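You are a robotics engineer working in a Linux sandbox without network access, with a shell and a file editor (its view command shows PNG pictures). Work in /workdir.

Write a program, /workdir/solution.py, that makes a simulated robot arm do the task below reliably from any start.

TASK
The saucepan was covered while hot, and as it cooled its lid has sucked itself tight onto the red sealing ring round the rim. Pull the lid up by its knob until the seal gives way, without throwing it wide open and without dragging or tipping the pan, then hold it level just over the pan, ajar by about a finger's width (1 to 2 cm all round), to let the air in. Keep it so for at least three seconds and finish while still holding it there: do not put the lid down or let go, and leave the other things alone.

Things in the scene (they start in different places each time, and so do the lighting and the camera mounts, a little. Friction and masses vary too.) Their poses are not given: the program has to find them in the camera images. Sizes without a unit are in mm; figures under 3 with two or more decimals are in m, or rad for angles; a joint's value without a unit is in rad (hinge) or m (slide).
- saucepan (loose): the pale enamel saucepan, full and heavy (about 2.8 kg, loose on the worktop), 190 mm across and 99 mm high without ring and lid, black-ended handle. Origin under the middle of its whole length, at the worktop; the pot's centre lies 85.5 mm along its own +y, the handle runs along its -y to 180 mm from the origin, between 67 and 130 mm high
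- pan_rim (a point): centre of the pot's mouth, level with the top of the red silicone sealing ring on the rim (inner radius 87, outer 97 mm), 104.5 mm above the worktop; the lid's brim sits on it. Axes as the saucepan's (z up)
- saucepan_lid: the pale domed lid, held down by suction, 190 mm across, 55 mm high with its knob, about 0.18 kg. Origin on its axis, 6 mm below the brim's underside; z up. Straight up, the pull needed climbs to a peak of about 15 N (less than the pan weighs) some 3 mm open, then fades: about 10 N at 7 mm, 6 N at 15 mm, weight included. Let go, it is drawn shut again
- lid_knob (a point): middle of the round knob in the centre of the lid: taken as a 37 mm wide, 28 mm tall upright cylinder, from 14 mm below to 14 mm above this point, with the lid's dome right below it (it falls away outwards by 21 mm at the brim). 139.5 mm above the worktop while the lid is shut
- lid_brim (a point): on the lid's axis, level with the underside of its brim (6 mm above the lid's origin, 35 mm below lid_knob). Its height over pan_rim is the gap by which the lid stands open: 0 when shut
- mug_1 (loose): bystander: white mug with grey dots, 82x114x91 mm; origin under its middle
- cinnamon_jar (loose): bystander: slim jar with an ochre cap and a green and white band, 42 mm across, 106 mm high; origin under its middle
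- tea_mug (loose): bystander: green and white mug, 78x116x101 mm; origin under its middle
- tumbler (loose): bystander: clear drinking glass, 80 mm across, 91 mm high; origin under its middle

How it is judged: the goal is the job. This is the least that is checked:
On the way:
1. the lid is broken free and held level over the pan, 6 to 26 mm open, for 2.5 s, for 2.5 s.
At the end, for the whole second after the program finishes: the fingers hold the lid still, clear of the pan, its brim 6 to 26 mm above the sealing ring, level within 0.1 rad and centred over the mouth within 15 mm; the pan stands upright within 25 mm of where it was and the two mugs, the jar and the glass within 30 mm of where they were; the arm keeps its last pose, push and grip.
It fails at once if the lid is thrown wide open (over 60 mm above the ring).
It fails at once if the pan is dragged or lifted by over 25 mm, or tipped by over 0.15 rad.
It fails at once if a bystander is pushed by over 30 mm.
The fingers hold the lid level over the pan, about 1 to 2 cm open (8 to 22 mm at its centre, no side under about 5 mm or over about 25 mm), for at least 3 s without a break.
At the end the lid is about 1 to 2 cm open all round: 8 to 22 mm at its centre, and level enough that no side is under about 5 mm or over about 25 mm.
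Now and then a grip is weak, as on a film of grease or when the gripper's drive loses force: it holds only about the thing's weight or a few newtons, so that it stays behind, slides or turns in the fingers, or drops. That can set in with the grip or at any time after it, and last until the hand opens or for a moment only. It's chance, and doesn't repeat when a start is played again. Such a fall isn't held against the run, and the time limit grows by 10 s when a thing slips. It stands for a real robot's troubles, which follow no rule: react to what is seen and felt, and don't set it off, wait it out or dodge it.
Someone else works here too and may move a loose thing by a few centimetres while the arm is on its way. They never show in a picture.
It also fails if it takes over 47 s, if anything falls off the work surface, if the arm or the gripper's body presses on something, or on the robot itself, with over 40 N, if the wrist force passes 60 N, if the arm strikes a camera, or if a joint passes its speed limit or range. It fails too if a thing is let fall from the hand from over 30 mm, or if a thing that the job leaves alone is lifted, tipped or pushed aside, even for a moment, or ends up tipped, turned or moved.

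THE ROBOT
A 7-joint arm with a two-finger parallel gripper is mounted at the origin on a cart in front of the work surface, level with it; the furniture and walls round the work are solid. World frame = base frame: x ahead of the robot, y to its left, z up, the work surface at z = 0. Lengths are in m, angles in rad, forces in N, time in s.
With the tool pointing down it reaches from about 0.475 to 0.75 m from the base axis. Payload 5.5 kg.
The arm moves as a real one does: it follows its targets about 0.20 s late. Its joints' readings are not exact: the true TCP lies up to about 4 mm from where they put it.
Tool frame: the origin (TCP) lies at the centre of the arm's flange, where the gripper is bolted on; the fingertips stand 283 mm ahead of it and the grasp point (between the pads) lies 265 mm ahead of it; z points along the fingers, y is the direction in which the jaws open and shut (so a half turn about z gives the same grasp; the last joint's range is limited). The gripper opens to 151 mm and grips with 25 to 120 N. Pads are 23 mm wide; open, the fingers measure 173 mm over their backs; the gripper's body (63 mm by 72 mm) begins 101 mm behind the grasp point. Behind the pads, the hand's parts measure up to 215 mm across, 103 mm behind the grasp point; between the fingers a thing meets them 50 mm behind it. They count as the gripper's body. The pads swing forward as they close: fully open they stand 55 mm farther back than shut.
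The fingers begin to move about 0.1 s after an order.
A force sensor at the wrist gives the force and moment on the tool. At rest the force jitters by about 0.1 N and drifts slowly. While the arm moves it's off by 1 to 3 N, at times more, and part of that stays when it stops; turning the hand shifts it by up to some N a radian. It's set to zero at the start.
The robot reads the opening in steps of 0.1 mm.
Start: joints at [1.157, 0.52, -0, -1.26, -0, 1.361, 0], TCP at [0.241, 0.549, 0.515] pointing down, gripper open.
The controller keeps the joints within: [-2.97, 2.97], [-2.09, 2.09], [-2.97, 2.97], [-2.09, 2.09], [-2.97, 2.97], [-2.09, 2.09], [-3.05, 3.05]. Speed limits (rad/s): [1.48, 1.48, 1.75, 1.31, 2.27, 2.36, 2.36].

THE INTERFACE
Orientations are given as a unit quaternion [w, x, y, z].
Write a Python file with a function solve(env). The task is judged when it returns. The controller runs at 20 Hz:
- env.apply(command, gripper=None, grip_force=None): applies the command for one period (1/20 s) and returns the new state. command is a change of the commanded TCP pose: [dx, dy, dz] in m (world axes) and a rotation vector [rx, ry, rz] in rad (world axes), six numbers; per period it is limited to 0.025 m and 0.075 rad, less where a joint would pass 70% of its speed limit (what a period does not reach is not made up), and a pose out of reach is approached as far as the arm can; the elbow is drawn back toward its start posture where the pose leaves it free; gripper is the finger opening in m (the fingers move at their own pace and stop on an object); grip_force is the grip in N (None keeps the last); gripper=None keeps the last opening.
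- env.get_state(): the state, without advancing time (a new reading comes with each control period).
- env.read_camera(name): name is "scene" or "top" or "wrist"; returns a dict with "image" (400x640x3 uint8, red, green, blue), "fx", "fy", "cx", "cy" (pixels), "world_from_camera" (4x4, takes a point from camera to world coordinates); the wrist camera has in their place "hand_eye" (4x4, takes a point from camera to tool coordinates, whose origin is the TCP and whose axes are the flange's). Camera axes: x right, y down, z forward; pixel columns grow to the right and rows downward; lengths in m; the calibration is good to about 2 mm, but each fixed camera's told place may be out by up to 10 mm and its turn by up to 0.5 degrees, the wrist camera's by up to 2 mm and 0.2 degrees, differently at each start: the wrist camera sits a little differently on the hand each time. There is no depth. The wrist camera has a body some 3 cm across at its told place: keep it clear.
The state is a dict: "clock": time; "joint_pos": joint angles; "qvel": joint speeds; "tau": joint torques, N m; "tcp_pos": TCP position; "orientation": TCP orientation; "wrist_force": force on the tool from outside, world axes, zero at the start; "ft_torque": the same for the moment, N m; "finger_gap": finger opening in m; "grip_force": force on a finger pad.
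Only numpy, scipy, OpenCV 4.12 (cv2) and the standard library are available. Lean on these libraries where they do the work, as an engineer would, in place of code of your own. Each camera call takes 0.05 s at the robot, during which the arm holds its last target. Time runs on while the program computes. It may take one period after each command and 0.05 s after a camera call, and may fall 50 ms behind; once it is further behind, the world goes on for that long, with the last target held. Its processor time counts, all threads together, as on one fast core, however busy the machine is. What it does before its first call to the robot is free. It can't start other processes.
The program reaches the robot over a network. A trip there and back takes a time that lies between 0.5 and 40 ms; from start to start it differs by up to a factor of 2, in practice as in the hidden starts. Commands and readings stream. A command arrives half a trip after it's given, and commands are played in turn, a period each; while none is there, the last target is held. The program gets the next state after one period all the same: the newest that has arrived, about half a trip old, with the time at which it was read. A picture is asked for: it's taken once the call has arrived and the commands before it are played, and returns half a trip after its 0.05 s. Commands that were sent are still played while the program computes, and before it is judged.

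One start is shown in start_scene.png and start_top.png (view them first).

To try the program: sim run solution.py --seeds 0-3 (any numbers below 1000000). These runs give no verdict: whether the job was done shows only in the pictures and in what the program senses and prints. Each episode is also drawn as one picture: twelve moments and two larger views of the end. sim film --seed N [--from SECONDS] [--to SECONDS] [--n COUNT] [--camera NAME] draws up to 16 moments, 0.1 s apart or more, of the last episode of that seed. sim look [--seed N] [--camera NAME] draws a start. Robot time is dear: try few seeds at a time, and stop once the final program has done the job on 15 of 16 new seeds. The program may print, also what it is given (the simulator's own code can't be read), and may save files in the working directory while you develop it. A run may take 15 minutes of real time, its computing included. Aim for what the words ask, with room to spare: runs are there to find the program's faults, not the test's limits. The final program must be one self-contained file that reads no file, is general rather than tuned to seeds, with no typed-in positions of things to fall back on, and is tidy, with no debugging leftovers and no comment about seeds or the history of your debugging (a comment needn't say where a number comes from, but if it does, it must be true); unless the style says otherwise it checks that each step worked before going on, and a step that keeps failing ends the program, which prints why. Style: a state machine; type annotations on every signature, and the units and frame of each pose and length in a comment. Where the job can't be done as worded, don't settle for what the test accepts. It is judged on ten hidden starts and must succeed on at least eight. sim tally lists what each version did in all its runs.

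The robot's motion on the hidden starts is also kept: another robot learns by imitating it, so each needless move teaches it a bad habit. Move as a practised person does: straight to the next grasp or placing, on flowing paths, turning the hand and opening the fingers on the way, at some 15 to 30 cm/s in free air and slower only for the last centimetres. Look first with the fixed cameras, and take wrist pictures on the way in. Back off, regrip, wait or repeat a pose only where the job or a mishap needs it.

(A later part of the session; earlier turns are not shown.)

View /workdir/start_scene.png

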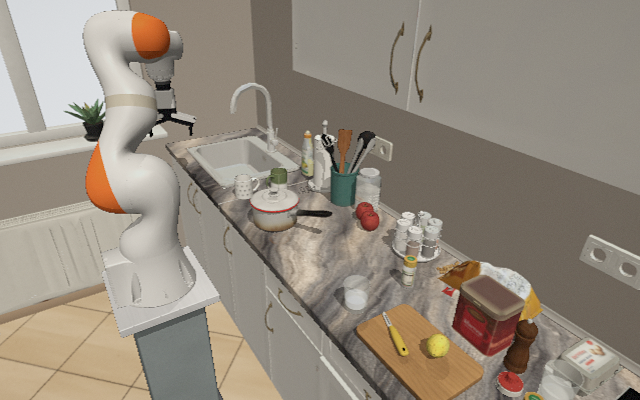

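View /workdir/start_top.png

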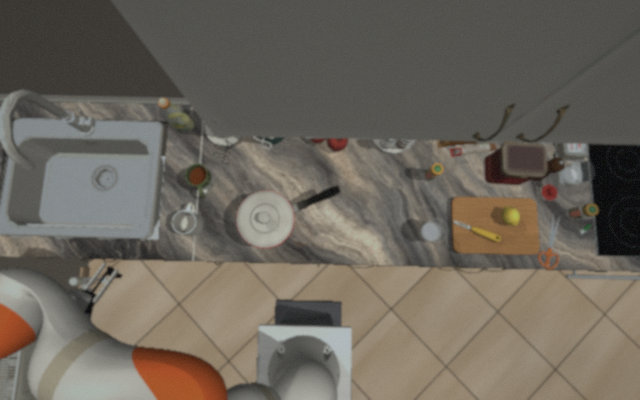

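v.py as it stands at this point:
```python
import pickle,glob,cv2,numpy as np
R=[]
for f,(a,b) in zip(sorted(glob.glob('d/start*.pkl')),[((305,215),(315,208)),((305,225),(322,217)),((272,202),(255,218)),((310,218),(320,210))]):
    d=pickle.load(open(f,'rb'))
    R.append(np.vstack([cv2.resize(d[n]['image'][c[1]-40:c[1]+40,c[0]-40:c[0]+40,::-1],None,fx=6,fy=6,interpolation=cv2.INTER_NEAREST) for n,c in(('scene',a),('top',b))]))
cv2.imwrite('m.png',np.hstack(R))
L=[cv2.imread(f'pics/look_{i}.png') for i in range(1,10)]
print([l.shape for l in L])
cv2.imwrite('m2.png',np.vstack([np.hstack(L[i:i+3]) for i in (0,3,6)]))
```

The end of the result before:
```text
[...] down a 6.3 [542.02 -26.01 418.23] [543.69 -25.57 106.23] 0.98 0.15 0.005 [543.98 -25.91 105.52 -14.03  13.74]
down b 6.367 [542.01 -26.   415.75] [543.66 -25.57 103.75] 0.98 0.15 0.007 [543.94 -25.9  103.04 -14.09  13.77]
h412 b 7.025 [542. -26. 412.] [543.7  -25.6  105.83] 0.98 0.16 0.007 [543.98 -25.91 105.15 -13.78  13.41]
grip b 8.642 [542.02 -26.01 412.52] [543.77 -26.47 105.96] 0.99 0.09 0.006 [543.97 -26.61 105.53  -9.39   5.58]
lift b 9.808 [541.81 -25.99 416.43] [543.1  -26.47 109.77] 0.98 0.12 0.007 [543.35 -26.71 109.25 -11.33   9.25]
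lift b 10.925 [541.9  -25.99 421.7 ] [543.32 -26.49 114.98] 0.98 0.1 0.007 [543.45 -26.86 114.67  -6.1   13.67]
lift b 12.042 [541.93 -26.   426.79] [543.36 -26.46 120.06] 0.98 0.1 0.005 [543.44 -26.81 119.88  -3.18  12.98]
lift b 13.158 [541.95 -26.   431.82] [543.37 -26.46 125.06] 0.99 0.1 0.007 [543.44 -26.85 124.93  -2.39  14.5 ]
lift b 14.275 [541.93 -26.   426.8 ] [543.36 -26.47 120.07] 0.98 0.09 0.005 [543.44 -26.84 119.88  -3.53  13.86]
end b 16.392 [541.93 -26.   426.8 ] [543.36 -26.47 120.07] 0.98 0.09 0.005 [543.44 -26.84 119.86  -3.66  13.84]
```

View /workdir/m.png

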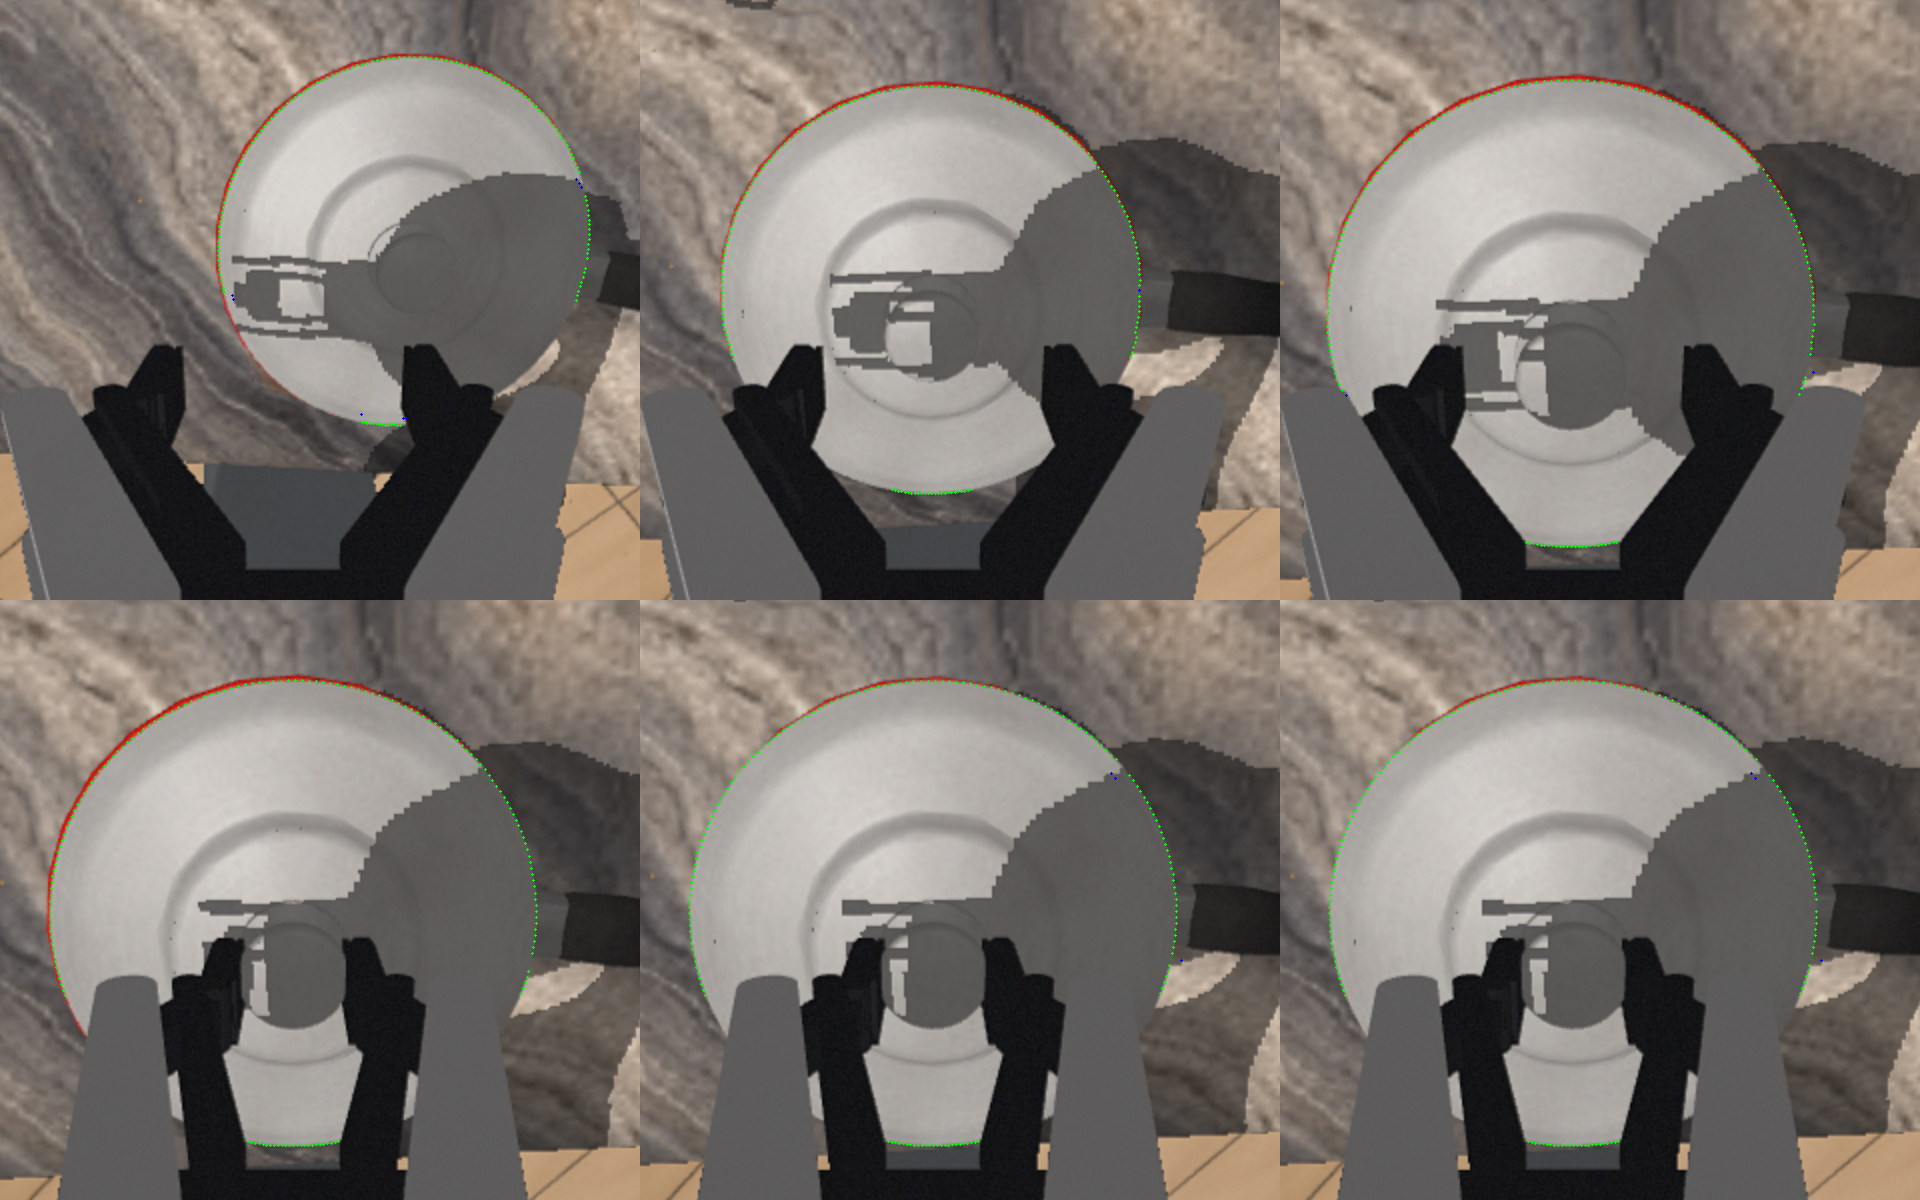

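```bash
cd /workdir; cat > solution.py <<'E'
"""Pull a saucepan's lid off its seal by the knob and hold it level, a finger's width ajar.

LOOK -> APPROACH -> GRIP -> PULL -> HOLD -> DONE, with BACK_OFF and RELEASE after a mishap.

The fixed cameras find the red sealing ring. The wrist camera then fits a circle to the lid's
brim, which places the knob on the way in and measures the gap and tilt while the lid is held.

Lengths are in m, angles in rad, forces in N and times in s. Poses are in the world frame (the
robot's base, z up from the worktop) unless a comment names another.
"""

from collections import Counter
from dataclasses import dataclass
from enum import Enum, auto
from typing import Any

import cv2
import numpy as np
from scipy.optimize import least_squares
from scipy.spatial.transform import Rotation, Slerp

Array = np.ndarray
UP = np.array([0.0, 0.0, 1.0])  # unit vector, world

# The pan and its lid.
RING_RADIUS = 0.097  # m, outside of the sealing ring
RING_HEIGHT = 0.103  # m, world z of the ring's visible part
BRIM_RADIUS = 0.095  # m
BRIM_HEIGHT = 0.1055  # m, world z of the brim's edge while the lid is shut
KNOB_WIDTHS = (0.028, 0.042)  # m, finger openings that mean the knob is between the pads

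# The robot.
PERIOD = 0.05  # s, of one command and of one picture
REACH = 0.75  # m from the base axis, tool pointing down
GRASP_HEIGHT = 0.308  # m, TCP above the brim's edge: the fingertips stop 7 mm over the dome
CLEAR_HEIGHT = 0.025  # m above the grasp pose, from where the fingers pass over the knob
LOOK_HEIGHT = 0.080  # m above the grasp pose, for a fresh look after a mishap
OPENING = 0.070  # m between the pads on the way in
GRIP_FORCE = 60.0  # N

# The way in.
CRUISE_SPEED = 0.28  # m/s, horizontal
SINK_SPEED = 0.12  # m/s, vertical
ACCELERATION = 0.8  # m/s^2
BRAKING = 0.35  # m/s^2, horizontal
SINK_BRAKING = 0.15  # m/s^2, vertical
FUNNEL_THROAT = 0.005  # m off the knob's axis, within which the hand may go all the way down
FUNNEL_FLARE = 0.22  # sqrt(m): height over the grasp pose per root of the distance off the throat
CHECKPOINTS = (0.18, 0.08, 0.035)  # m from the grasp pose, where wrist pictures are taken
ALIGNED = 0.003  # m, TCP from the grasp pose, within which the fingers close
BUMP_FORCE = 12.0  # N, upward on the tool

# The pull and the hold.
PULL_SPEED = 0.018  # m/s, mean
SEAL_FORCE = (7.0, 24.0)  # N, peak pull: less is a slipping grip, more could lift the pan
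SEAL_TRAVEL = 0.007  # m of rise, by which the pull has passed its peak
GAP = 0.015  # m, brim over the ring
GAP_TOLERANCE = 0.003  # m
MAX_TILT = 0.04  # rad, which is 4 mm at the brim
MAX_OFFSET = 0.008  # m, horizontal, lid from where it lay
MAX_SLIDE = 0.005  # m, knob down the pads, beyond which the grip is renewed
MAX_CREEP = 0.0007  # m, change of the gap over CREEP_TIME that still counts as held still
CREEP_TIME = 0.5  # s
HOLD_TIME = 3.3  # s

MAX_SETBACKS = 5  # of one step, before the program gives up
DEADLINE = 45.0  # s


class State(Enum):
    LOOK = auto()
    APPROACH = auto()
    GRIP = auto()
    PULL = auto()
    HOLD = auto()
    BACK_OFF = auto()
    RELEASE = auto()
    DONE = auto()


class GiveUp(Exception):
    """The job cannot go on; the message says why."""


@dataclass
class View:
    """A picture and the camera that took it."""

    image: Array  # rows x columns x RGB
    intrinsics: Array  # 3x3, pixels
    pose: Array  # 4x4, world from camera, m

    @property
    def projection(self) -> Array:
        """3x4, from a world point (m) to a pixel."""
        return self.intrinsics @ np.linalg.inv(self.pose)[:3]


@dataclass
class Lid:
    """The circle of the lid's brim."""

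    centre: Array  # m, world xyz
    slope: Array  # rad, rise of its plane along world x and y


def find_ring(view: View, around: Array, span: float) -> Array | None:
    """Centre of the red ring (m, world xy) within span (m) of around (m, world xy), if clear."""
    cell = 0.002  # m, of the grid laid on the ring's plane
    margin = 60  # cells, half the template
    red, green, blue = cv2.split(view.image.astype(np.float32))
    redness = (red - green - np.maximum(green - blue, 0)) / (red + green + blue + 60)
    lines = cv2.morphologyEx(cv2.blur(redness, (2, 2)), cv2.MORPH_TOPHAT, np.ones((7, 7), np.uint8))

    corner = around - span - margin * cell  # m, world xy of the grid's first cell
    size = 2 * (round(span / cell) + margin) + 1
    world_from_grid = np.array(
        [[cell, 0, corner[0]], [0, cell, corner[1]], [0, 0, RING_HEIGHT], [0, 0, 1]])
    plan = cv2.warpPerspective(np.minimum(lines, 0.05), view.projection @ world_from_grid,
                               (size, size), flags=cv2.INTER_LINEAR | cv2.WARP_INVERSE_MAP)

    axis = np.arange(-margin, margin + 1) * cell
    off_ring = np.hypot(*np.meshgrid(axis, axis)) - RING_RADIUS  # m
    ring = np.exp(-0.5 * (off_ring / 0.003) ** 2)
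    beside = np.exp(-0.5 * ((np.abs(off_ring) - 0.014) / 0.003) ** 2)
    template = (ring / ring.sum() - beside / beside.sum()).astype(np.float32)
    score = cv2.matchTemplate(plan, template, cv2.TM_CCORR)
    _, best, _, place = cv2.minMaxLoc(score)
    runner_up = cv2.circle(score, place, 15, 0.0, -1).max()
    if best <= 1.6 * runner_up:
        return None
    return around - span + cell * np.array(place)


def brim_edges(view: View, lid: Lid, azimuths: Array, band: float) -> Array:
    """Pixels of the first edge met going outward along each azimuth (rad, world).

    The search runs from band (m) inside to band outside the brim that lid predicts.
    """
    radii = BRIM_RADIUS + np.arange(-band, band, 0.0005)  # m
    spokes = np.c_[np.cos(azimuths), np.sin(azimuths)]
    spokes = np.c_[spokes, spokes @ lid.slope]
    points = lid.centre + spokes[:, None] * radii[:, None]  # m, world
    pixels = cv2.perspectiveTransform(points, view.projection).astype(np.float32)
    colours = cv2.remap(view.image.astype(np.float32), pixels, None, cv2.INTER_LINEAR,
                        borderMode=cv2.BORDER_REPLICATE)
    change = np.linalg.norm(np.gradient(cv2.GaussianBlur(colours, (3, 3), 0), axis=1), axis=2)
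    floor = np.maximum(4.0, 0.25 * change.max(axis=1, keepdims=True))
    peaks = change[:, 1:-1] > np.maximum(np.maximum(change[:, :-2], change[:, 2:]), floor)
    row = np.flatnonzero(peaks.any(axis=1))
    col = peaks[row].argmax(axis=1) + 1
    before, peak, after = change[row, col - 1], change[row, col], change[row, col + 1]
    shift = 0.5 * (before - after) / (before - 2 * peak + after)
    return pixels[row, col] + shift[:, None] * (pixels[row, col + 1] - pixels[row, col - 1]) / 2


def brim_misfit(circle: Array, eye: Array, rays: Array) -> Array:
    """How far (m) outside the brim each ray from eye (m, world) meets the lid's plane.

    circle is the centre (m, world xyz), followed by the two slopes unless the lid is level.
    """
    normal = np.r_[-circle[3:], 1.0] if len(circle) > 3 else UP
    hits = eye + rays * ((circle[:3] - eye) @ normal / (rays @ normal))[:, None]
    return np.linalg.norm(hits - circle[:3], axis=1) - BRIM_RADIUS


def fit_lid(view: View, guess: Array, level: bool) -> Lid | None:
    """The lid in a wrist picture, if its brim is centred within 1 cm or so of guess (m, world)."""
    # The fingers leave two arcs in sight: the one on the camera's side and one between them.
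    camera_side = np.arctan2(-view.pose[1, 1], -view.pose[0, 1])  # rad, world
    azimuths = camera_side + np.radians(np.r_[-104:105:1.5, 168:193:1.0])
    eye = view.pose[:3, 3]
    ray_from_pixel = view.pose[:3, :3] @ np.linalg.inv(view.intrinsics)
    lid = Lid(guess, np.zeros(2))
    for band, free in ((0.014, 3), (0.008, 3 if level else 5), (0.004, 3 if level else 5)):
        edges = brim_edges(view, lid, azimuths, band)
        if len(edges) < 0.4 * len(azimuths):
            return None
        rays = np.c_[edges, np.ones(len(edges))] @ ray_from_pixel.T
        fit = least_squares(brim_misfit, np.r_[lid.centre, lid.slope][:free], args=(eye, rays),
                            loss="cauchy", f_scale=band / 10, x_scale="jac", max_nfev=15)
        lid = Lid(fit.x[:3], fit.x[3:] if free > 3 else np.zeros(2))
    on_brim = np.count_nonzero(np.abs(fit.fun) < 0.001)
    return lid if on_brim > 0.55 * len(azimuths) else None


def braking_speed(distance: float, top_speed: float, braking: float) -> float:
    """Speed (m/s) from which braking (m/s^2) ends in a soft stop after distance (m)."""
    ease = braking * 1.5 * PERIOD  # m/s
    return min(top_speed, np.sqrt(2 * braking * distance + ease**2) - ease)


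class Arm:
    """The robot, with its tool kept pointing down and turning with the base joint."""

    def __init__(self, env: Any) -> None:
        self.env = env
        self.state = env.get_state()
        self.target = np.array(self.state["tcp_pos"])  # m, world, commanded TCP
        self.velocity = np.zeros(3)  # m/s, world, of the commanded TCP

    @property
    def tcp(self) -> Array:
        """Measured TCP position (m, world)."""
        return np.array(self.state["tcp_pos"])

    @property
    def clock(self) -> float:
        """Time (s) of the newest reading."""
        return self.state["clock"]

    @property
    def lift_force(self) -> float:
        """Upward force (N, world z) on the tool, with the sensor's offset."""
        return self.state["wrist_force"][2]

    def step(self, move: Array | None = None, opening: float | None = None) -> None:
        """For one period, shift the target by move (m, world) and order the opening (m)."""
        if self.clock > DEADLINE:
            raise GiveUp("out of time")
        move = np.zeros(3) if move is None else move
        target = self.target + move
        turn = np.arctan2(target[1], target[0]) - np.arctan2(self.target[1], self.target[0])
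        self.state = self.env.apply(np.r_[move, turn * UP], opening, GRIP_FORCE)
        self.target, self.velocity = target, move / PERIOD

    def glide(self, goal: Array, opening: float) -> None:
        """One period of the way to goal (m, world), down a funnel that ends vertically on it."""
        across = goal[:2] - self.target[:2]
        distance = np.linalg.norm(across)
        off_axis = np.linalg.norm(goal[:2] - self.tcp[:2])
        funnel = goal[2] + FUNNEL_FLARE * np.sqrt(max(off_axis - FUNNEL_THROAT, 0.0))  # m, world z
        rise = min(funnel, max(self.target[2], goal[2] + 1.5 * CLEAR_HEIGHT)) - self.target[2]
        wanted = np.r_[across / max(distance, 1e-9) * braking_speed(distance, CRUISE_SPEED, BRAKING),
                       np.sign(rise) * braking_speed(abs(rise), SINK_SPEED, SINK_BRAKING)]
        if self.tcp[2] < goal[2] + CLEAR_HEIGHT and distance > 2 * FUNNEL_THROAT:
            wanted[:2] = 0.0  # rise clear of the knob before going sideways
        change = wanted - self.velocity
        change *= min(1.0, ACCELERATION * PERIOD / max(np.linalg.norm(change), 1e-9))
        self.step((self.velocity + change) * PERIOD, opening)

    def stroke(self, rise: float, speed: float) -> list[Array]:
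        """Moves (m, world) of a smooth vertical stroke by rise (m) at a mean speed (m/s)."""
        phase = np.linspace(0.0, np.pi, max(5, round(abs(rise) / speed / PERIOD)) + 1)
        return [part * rise * UP for part in np.diff(-np.cos(phase) / 2)]

    def view(self, camera: str) -> View:
        """Take a picture; for the wrist camera, with the pose the hand had at that moment."""
        before = self.env.get_state()
        shot = self.env.read_camera(camera)
        after = self.state = self.env.get_state()
        intrinsics = np.array([[shot["fx"], 0, shot["cx"]], [0, shot["fy"], shot["cy"]], [0, 0, 1]])
        if "world_from_camera" in shot:
            return View(shot["image"], intrinsics, np.array(shot["world_from_camera"]))
        share = 1.0 - PERIOD / max(after["clock"] - before["clock"], PERIOD)
        turns = Rotation.from_quat([before["orientation"], after["orientation"]], scalar_first=True)
        tool = np.eye(4)  # world from tool, m
        tool[:3, :3] = Slerp([0.0, 1.0], turns)(share).as_matrix()
        tool[:3, 3] = (1 - share) * np.array(before["tcp_pos"]) + share * self.tcp
        return View(shot["image"], intrinsics, tool @ shot["hand_eye"])


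class LidJob:
    """The state machine: each state's method does its step, checks it and names the next."""

    def __init__(self, env: Any) -> None:
        self.arm = Arm(env)
        self.setbacks: Counter[State] = Counter()
        self.state = State.LOOK
        self.seat: Lid  # the lid as it lies shut, set by LOOK and refined by the wrist camera
        self.gap = 0.0  # m, the brim over its seat as last known
        self.grip_height = 0.0  # m, world z of the TCP when the fingers closed
        self.force_zero = 0.0  # N, the sensor's vertical reading with nothing held

    @property
    def grasp_pose(self) -> Array:
        """TCP position (m, world) that puts the pads on the knob of the shut lid."""
        return self.seat.centre + GRASP_HEIGHT * UP

    def run(self) -> None:
        steps = {State.LOOK: self.look, State.APPROACH: self.approach, State.GRIP: self.grip,
                 State.PULL: self.pull, State.HOLD: self.hold, State.BACK_OFF: self.back_off,
                 State.RELEASE: self.release}
        while self.state is not State.DONE:
            self.state = steps[self.state]()

    def report(self, text: str) -> None:
        print(f"{self.arm.clock:5.2f} s {self.state.name}: {text}")

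    def setback(self, why: str, remedy: State) -> State:
        """Count a failure of the present step and go on with the remedy, unless it keeps failing."""
        self.setbacks[self.state] += 1
        if self.setbacks[self.state] >= MAX_SETBACKS:
            raise GiveUp(f"{why} (failure {MAX_SETBACKS} of this step)")
        self.report(why)
        return remedy

    def sight_seat(self) -> View | None:
        """Update the shut lid's place from a wrist picture, which is returned if it showed it."""
        view = self.arm.view("wrist")
        lid = fit_lid(view, self.seat.centre, level=True)
        if lid is None:
            ring = find_ring(view, self.seat.centre[:2], span=0.10)
            lid = None if ring is None else fit_lid(view, np.r_[ring, BRIM_HEIGHT], level=True)
        if lid is None or abs(lid.centre[2] - BRIM_HEIGHT) > 0.010:
            return None
        self.seat = lid
        return view

    def sight_held(self) -> Lid | None:
        """The gripped lid from a wrist picture, wherever it is between held and fallen shut."""
        view = self.arm.view("wrist")
        for gap in (self.gap, 0.0):
            lid = fit_lid(view, self.seat.centre + gap * UP, level=False)
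            if lid is not None:
                self.gap = lid.centre[2] - self.seat.centre[2]
                return lid
        return None

    def look(self) -> State:
        """Find the pan with the fixed cameras, anywhere in the arm's reach ahead of it."""
        for camera in ("top", "scene"):
            ring = find_ring(self.arm.view(camera), np.array([REACH / 2, 0.0]), span=0.45)
            if ring is not None and np.linalg.norm(ring) < REACH:
                self.seat = Lid(np.r_[ring, BRIM_HEIGHT], np.zeros(2))
                self.report(f"pan at {ring.round(3)} m in the {camera} picture")
                return State.APPROACH
        return self.setback("no sealing ring in sight", State.LOOK)

    def approach(self) -> State:
        """Glide to the knob, steering by wrist pictures taken on the way."""
        arm = self.arm
        next_picture = CHECKPOINTS[0]  # m from the grasp pose
        while True:
            if np.linalg.norm(self.grasp_pose - arm.target) < next_picture:
                seen = self.sight_seat() is not None
                remaining = np.linalg.norm(self.grasp_pose - arm.target)
                next_picture = max((c for c in CHECKPOINTS if c < remaining), default=0.0)
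                if not seen and next_picture == 0.0:
                    return self.setback("the lid is not under the hand", State.BACK_OFF)
            arm.glide(self.grasp_pose, OPENING)
            if arm.lift_force > BUMP_FORCE and arm.tcp[2] < self.grasp_pose[2] + CLEAR_HEIGHT:
                return self.setback("the fingers met something", State.BACK_OFF)
            if np.linalg.norm(self.grasp_pose - arm.tcp) < ALIGNED / 2:
                return State.GRIP

    def grip(self) -> State:
        """Note how the shut lid looks from the grasp pose, and close on the knob."""
        arm = self.arm
        view = self.sight_seat()
        if view is None:
            return self.setback("the lid is not under the hand", State.BACK_OFF)
        if np.linalg.norm(self.grasp_pose - arm.tcp) > ALIGNED:
            return self.setback("the knob is off the middle of the fingers", State.APPROACH)
        # The shut lid is level, so the slope it seems to have is the measurement's own bias.
        self.seat = fit_lid(view, self.seat.centre, level=False) or self.seat
        self.gap, self.grip_height, self.force_zero = 0.0, arm.target[2], arm.lift_force
        give_up_at = arm.clock + 1.0
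        while arm.clock < give_up_at:
            arm.step(opening=0.0)
            width, force = arm.state["finger_gap"], arm.state["grip_force"]
            if width < KNOB_WIDTHS[0]:
                break
            if width < KNOB_WIDTHS[1] and force > 0.7 * GRIP_FORCE:
                self.report(f"knob held, {width * 1e3:.1f} mm wide, with {force:.0f} N")
                return State.PULL
        return self.setback(f"no firm grip: {width * 1e3:.1f} mm, {force:.0f} N", State.RELEASE)

    def pull(self) -> State:
        """Draw the lid straight up to the wanted gap, feeling for the seal."""
        arm = self.arm
        start_gap, start_height = self.gap, arm.target[2]
        sealed = start_gap < SEAL_TRAVEL / 2
        peak = 0.0  # N
        settling = [np.zeros(3)] * 5
        for move in arm.stroke(GAP - start_gap, PULL_SPEED) + settling:
            arm.step(move)
            self.gap = start_gap + arm.tcp[2] - start_height
            peak = max(peak, self.force_zero - arm.lift_force)
            if peak > SEAL_FORCE[1]:
                return self.setback(f"the lid does not yield to {peak:.0f} N", State.RELEASE)
            if sealed and self.gap > SEAL_TRAVEL and peak < SEAL_FORCE[0]:
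                break  # the knob seems to stay behind, which HOLD's first picture will tell
        self.report(f"peak pull {peak:.1f} N")
        return State.HOLD

    def hold(self) -> State:
        """Keep still and watch the lid until it has stood ajar for long enough."""
        arm = self.arm
        history: list[tuple[float, float]] = []  # (time in s, gap in m)
        last_seen = arm.clock
        while True:
            lid = self.sight_held()
            if lid is None:
                if arm.clock - last_seen > CREEP_TIME:
                    return self.setback("lost sight of the lid", State.RELEASE)
                arm.step()
                continue
            last_seen = arm.clock
            slide = arm.tcp[2] - self.grip_height - self.gap  # m
            tilt = np.linalg.norm(lid.slope - self.seat.slope)  # rad
            offset = np.linalg.norm(lid.centre[:2] - self.seat.centre[:2])  # m
            status = (f"gap {self.gap * 1e3:.1f} mm, tilt {tilt:.3f} rad, "
                      f"{offset * 1e3:.1f} mm off centre, slid {slide * 1e3:.1f} mm, "
                      f"pull {self.force_zero - arm.lift_force:.1f} N")
            if slide > MAX_SLIDE or tilt > MAX_TILT or offset > MAX_OFFSET:
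                return self.setback(f"the lid slipped: {status}", State.RELEASE)
            if abs(self.gap - GAP) > GAP_TOLERANCE:
                return self.setback(f"the gap is off: {status}", State.PULL)
            history.append((arm.clock, self.gap))
            held = arm.clock - history[0][0]
            recent = [gap for time, gap in history if time > arm.clock - CREEP_TIME]
            if held >= HOLD_TIME and np.ptp(recent) < MAX_CREEP:
                self.report(f"ajar for {held:.1f} s and still held: {status}")
                return State.DONE
            arm.step()

    def release(self) -> State:
        """After a bad grip, ease the lid onto its seat if it is still up, and open the fingers."""
        arm = self.arm
        self.sight_held()
        if self.gap > GAP_TOLERANCE:
            for move in arm.stroke(-self.gap, PULL_SPEED):
                arm.step(move)
                if arm.lift_force > self.force_zero + 3.0:
                    break
        give_up_at = arm.clock + 1.5
        while arm.state["finger_gap"] < 0.8 * OPENING:
            if arm.clock > give_up_at:
                return self.setback("the fingers do not open", State.RELEASE)
            arm.step(opening=OPENING)
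        return State.APPROACH

    def back_off(self) -> State:
        """Rise clear of the lid for a fresh look."""
        arm = self.arm
        for move in arm.stroke(self.grasp_pose[2] + LOOK_HEIGHT - arm.target[2], SINK_SPEED):
            arm.step(move, OPENING)
        return State.LOOK


def solve(env: Any) -> None:
    job = LidJob(env)
    try:
        job.run()
    except GiveUp as reason:
        job.report(f"giving up: {reason}")
E
cat > wrap.txt <<'E'

import pickle as _pk, time as _tm
class _Log:
    def __init__(s,e): s.e=e;s.S=[];s.P=[]
    def get_state(s): return s.e.get_state()
    def apply(s,c,g=None,f=None):
        st=s.e.apply(c,g,f);s.S.append((np.array(c),g,st));return st
    def read_camera(s,n):
        a=s.e.get_state();c=s.e.read_camera(n);s.P.append((n,a,c,s.e.get_state()));return c
_solve=solve
def solve(env):
    L=_Log(env)
    try:
        _solve(L); L.read_camera('scene')
    finally:
        f=f'd/r_{_tm.time_ns()}.pkl';print(f);_pk.dump((L.S,L.P),open(f,'wb'))
E
cat > t3.py <<'E'
import pickle,glob,numpy as np,time
from solution import *
np.set_printoptions(precision=4,suppress=True,linewidth=200)
def V(c,s=None):
    K=np.array([[c['fx'],0,c['cx']],[0,c['fy'],c['cy']],[0,0,1]])
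    if 'hand_eye' not in c: return View(c['image'],K,c['world_from_camera'])
    T=np.eye(4);T[:3,:3]=Rotation.from_quat(s['orientation'],scalar_first=True).as_matrix();T[:3,3]=s['tcp_pos'];return View(c['image'],K,T@c['hand_eye'])
if __name__=='__main__':
  for f in sorted(glob.glob('d/start*.pkl')):
    d=pickle.load(open(f,'rb'))
    for n in('top','scene'):
        t=time.process_time();print(n,find_ring(V(d[n]),np.array([.375,0]),.45),time.process_time()-t)
  S,P=pickle.load(open(sorted(glob.glob('d/p2*'))[-1],'rb'))
  for n,t,a,c,b in P[6:22]:
    if n=='wrist':
        t0=time.process_time();r=find_ring(V(c,a),np.array([.57,0.01]),.1);t1=time.process_time();print(t,r,t1-t0,r is not None and fit_lid(V(c,a),np.r_[r,.1055],True),time.process_time()-t1)
    else: print(n,t,find_ring(V(c),np.array([.375,0]),.45))
  # kinematic check of the glide with a lagging arm
  class E:
    def __init__(s): s.c=np.array([.241,.549,.515]);s.a=s.c.copy();s.p=s.c.copy();s.t=0
    def get_state(s): return dict(tcp_pos=s.p.copy(),clock=s.t)
    def apply(s,c,g,f):
        s.c+=c[:3]
        for i in range(10): s.a+=(s.c-s.a)*.05;s.p+=(s.a-s.p)*.05
        s.t+=.05;return s.get_state()
  e=E();A=Arm(e);g=np.array([.54,0,.4135]);p=A.tcp
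  while np.linalg.norm(A.tcp-g)>.0015:
    A.glide(g,.07)
    if round(e.t*20)%2==0:print(round(e.t,2),round(np.linalg.norm((A.tcp-g)[:2])*1e3,1),round((A.tcp-g)[2]*1e3,1),round(np.linalg.norm(A.tcp-p)*20,3),round(np.linalg.norm(A.target-g),3))
    p=A.tcp
E
python3 t3.py
```

```text
top [ 0.541 -0.018] 0.03590794700000011
scene [ 0.533 -0.008] 0.022257042999999976
top [ 0.503 -0.048] 0.019566727000000173
scene [ 0.499 -0.046] 0.01706999999999992
top [0.489 0.172] 0.020933405999999932
scene [0.503 0.162] 0.020886194999999885
top [ 0.551 -0.028] 0.018260133000000067
scene [ 0.555 -0.02 ] 0.020665940999999854
travel [ 0.546 -0.024] 0.011331017000000054 Lid(centre=array([ 0.5452, -0.0235,  0.1044]), slope=array([0., 0.])) 0.017663819000000025
travel [ 0.544 -0.026] 0.010392499000000166 Lid(centre=array([ 0.5438, -0.0236,  0.1048]), slope=array([0., 0.])) 0.012034600999999867
travel [ 0.542 -0.026] 0.00982056000000009 Lid(centre=array([ 0.5431, -0.0241,  0.1049]), slope=array([0., 0.])) 0.012428109999999881
travel [ 0.542 -0.026] 0.008134604999999961 Lid(centre=array([ 0.5432, -0.0247,  0.1056]), slope=array([0., 0.])) 0.01155081899999999
h50 [ 0.542 -0.026] 0.008203071000000062 Lid(centre=array([ 0.5435, -0.0254,  0.1059]), slope=array([0., 0.])) 0.01083959000000001
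h455 [ 0.542 -0.026] 0.009219346999999933 Lid(centre=array([ 0.5436, -0.0255,  0.1058]), slope=array([0., 0.])) 0.008727770999999995
down [ 0.542 -0.026] 0.0076884550000000385 Lid(centre=array([ 0.5436, -0.0255,  0.1059]), slope=array([0., 0.])) 0.01013956199999999
down [ 0.542 -0.026] 0.00785869199999989 Lid(centre=array([ 0.5436, -0.0255,  0.1063]), slope=array([0., 0.])) 0.011381317999999974
down [ 0.542 -0.026] 0.008826733000000031 Lid(centre=array([ 0.5436, -0.0255,  0.1064]), slope=array([0., 0.])) 0.011463320000000055
down [ 0.542 -0.026] 0.009065226000000148 Lid(centre=array([ 0.5437, -0.0256,  0.1062]), slope=array([0., 0.])) 0.011212529999999887
h412 [ 0.542 -0.026] 0.010156177000000044 Lid(centre=array([ 0.5437, -0.0256,  0.1059]), slope=array([0., 0.])) 0.01466282299999988
scene h412 [ 0.555 -0.02 ]
grip [ 0.542 -0.026] 0.007672101000000042 Lid(centre=array([ 0.5438, -0.0265,  0.106 ]), slope=array([0., 0.])) 0.009519079000000152
scene grip [ 0.555 -0.02 ]
top grip None
lift [ 0.542 -0.026] 0.008065763000000059 Lid(centre=array([ 0.5431, -0.0265,  0.1098]), slope=array([0., 0.])) 0.010541694999999907
0.1 624.2 101.5 0.015 0.627
0.2 619.5 101.5 0.059 0.614
0.3 609.1 101.5 0.12 0.592
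0.4 592.0 101.5 0.188 0.564
0.5 569.5 101.5 0.235 0.537
0.6 544.1 101.5 0.259 0.509
0.7 517.2 101.5 0.271 0.482
0.8 489.7 101.5 0.276 0.455
0.9 461.9 101.5 0.278 0.427
1.0 434.0 101.5 0.279 0.4
1.1 406.0 101.5 0.28 0.373
1.2 378.1 101.5 0.28 0.346
1.3 350.1 101.5 0.28 0.32
1.4 322.1 101.5 0.28 0.293
1.5 294.1 101.5 0.28 0.267
1.6 266.1 101.5 0.28 0.242
1.7 238.1 101.5 0.28 0.216
1.8 210.1 101.5 0.28 0.192
1.9 182.1 101.1 0.28 0.168
2.0 154.1 99.7 0.279 0.144
2.1 127.0 96.9 0.269 0.123
2.2 101.9 93.0 0.25 0.106
2.3 79.3 88.1 0.225 0.091
2.4 59.6 82.6 0.198 0.079
2.5 43.0 76.4 0.171 0.068
2.6 29.4 69.8 0.145 0.059
2.7 18.8 62.8 0.121 0.051
2.8 11.1 55.5 0.101 0.043
2.9 6.0 48.1 0.088 0.035
3.0 2.9 40.3 0.082 0.027
3.1 1.4 32.4 0.08 0.019
3.2 0.6 24.8 0.074 0.013
3.3 0.3 18.1 0.065 0.008
3.4 0.1 12.5 0.054 0.005
3.5 0.0 8.0 0.042 0.002
3.6 0.0 4.7 0.03 0.001
3.7 0.0 2.5 0.019 0.0
3.8 0.0 1.3 0.011 0.0
```

```bash
cd /workdir; cat solution.py wrap.txt > dev.py; sim run dev.py --seeds 1-4
```

```text
seed 1: ran (11.69 s)
  peaks (forces smoothed over 0.04 s; joint_speed as a share of its limit): {'wrist_N': 21.26, 'joint_speed': 0.31}
  printed:
     0.05 s LOOK: pan at [0.489 0.172] m in the top picture
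     3.87 s GRIP: knob held, 34.2 mm wide, with 58 N
     4.47 s PULL: peak pull 1.1 N
     4.53 s HOLD: the lid slipped: gap 0.3 mm, tilt 0.006 rad, 1.3 mm off centre, slid 8.3 mm, pull 0.3 N
     5.88 s GRIP: knob held, 34.2 mm wide, with 58 N
     6.98 s PULL: peak pull 16.7 N
    10.33 s HOLD: ajar for 3.3 s and still held: gap 14.0 mm, tilt 0.008 rad, 1.7 mm off centre, slid 0.8 mm, pull 5.9 N
    d/r_1799217684868209743.pkl
seed 2: ran (10.28 s)
  peaks (forces smoothed over 0.04 s; joint_speed as a share of its limit): {'wrist_N': 19.63, 'joint_speed': 0.37}
  printed:
     0.05 s LOOK: pan at [ 0.541 -0.018] m in the top picture
     4.47 s GRIP: knob held, 34.3 mm wide, with 59 N
     5.57 s PULL: peak pull 16.3 N
     8.93 s HOLD: ajar for 3.3 s and still held: gap 14.2 mm, tilt 0.008 rad, 1.2 mm off centre, slid 0.6 mm, pull 5.9 N
    d/r_1799217668293762903.pkl
seed 3: ran (13.93 s)
  peaks (forces smoothed over 0.04 s; joint_speed as a share of its limit): {'wrist_N': 21.05, 'joint_speed': 0.41}
  printed:
     0.05 s LOOK: pan at [ 0.503 -0.048] m in the top picture
     4.47 s GRIP: knob held, 34.2 mm wide, with 58 N
     5.57 s PULL: peak pull 16.0 N
     6.43 s HOLD: the lid slipped: gap 14.9 mm, tilt 0.181 rad, 8.4 mm off centre, slid -0.1 mm, pull 5.7 N
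     8.04 s GRIP: knob held, 34.2 mm wide, with 58 N
     9.14 s PULL: peak pull 15.9 N
    12.58 s HOLD: ajar for 3.4 s and still held: gap 14.0 mm, tilt 0.014 rad, 0.5 mm off centre, slid 0.8 mm, pull 5.6 N
    d/r_1799217676572187780.pkl
seed 4: ran (10.17 s)
  peaks (forces smoothed over 0.04 s; joint_speed as a share of its limit): {'wrist_N': 18.05, 'joint_speed': 0.34}
  printed:
     0.05 s LOOK: pan at [0.541 0.046] m in the top picture
     4.27 s GRIP: knob held, 34.5 mm wide, with 59 N
     5.37 s PULL: peak pull 15.2 N
     8.82 s HOLD: ajar for 3.4 s and still held: gap 15.0 mm, tilt 0.009 rad, 0.5 mm off centre, slid -0.2 mm, pull 5.2 N
    d/r_1799217671396891260.pkl
seed 1 drawn, picture: /workdir/pics/film_9_1.png
seed 2 drawn, picture: /workdir/pics/film_9_2.png
seed 3 drawn, picture: /workdir/pics/film_9_3.png
seed 4 drawn, picture: /workdir/pics/film_9_4.png
4 run
```

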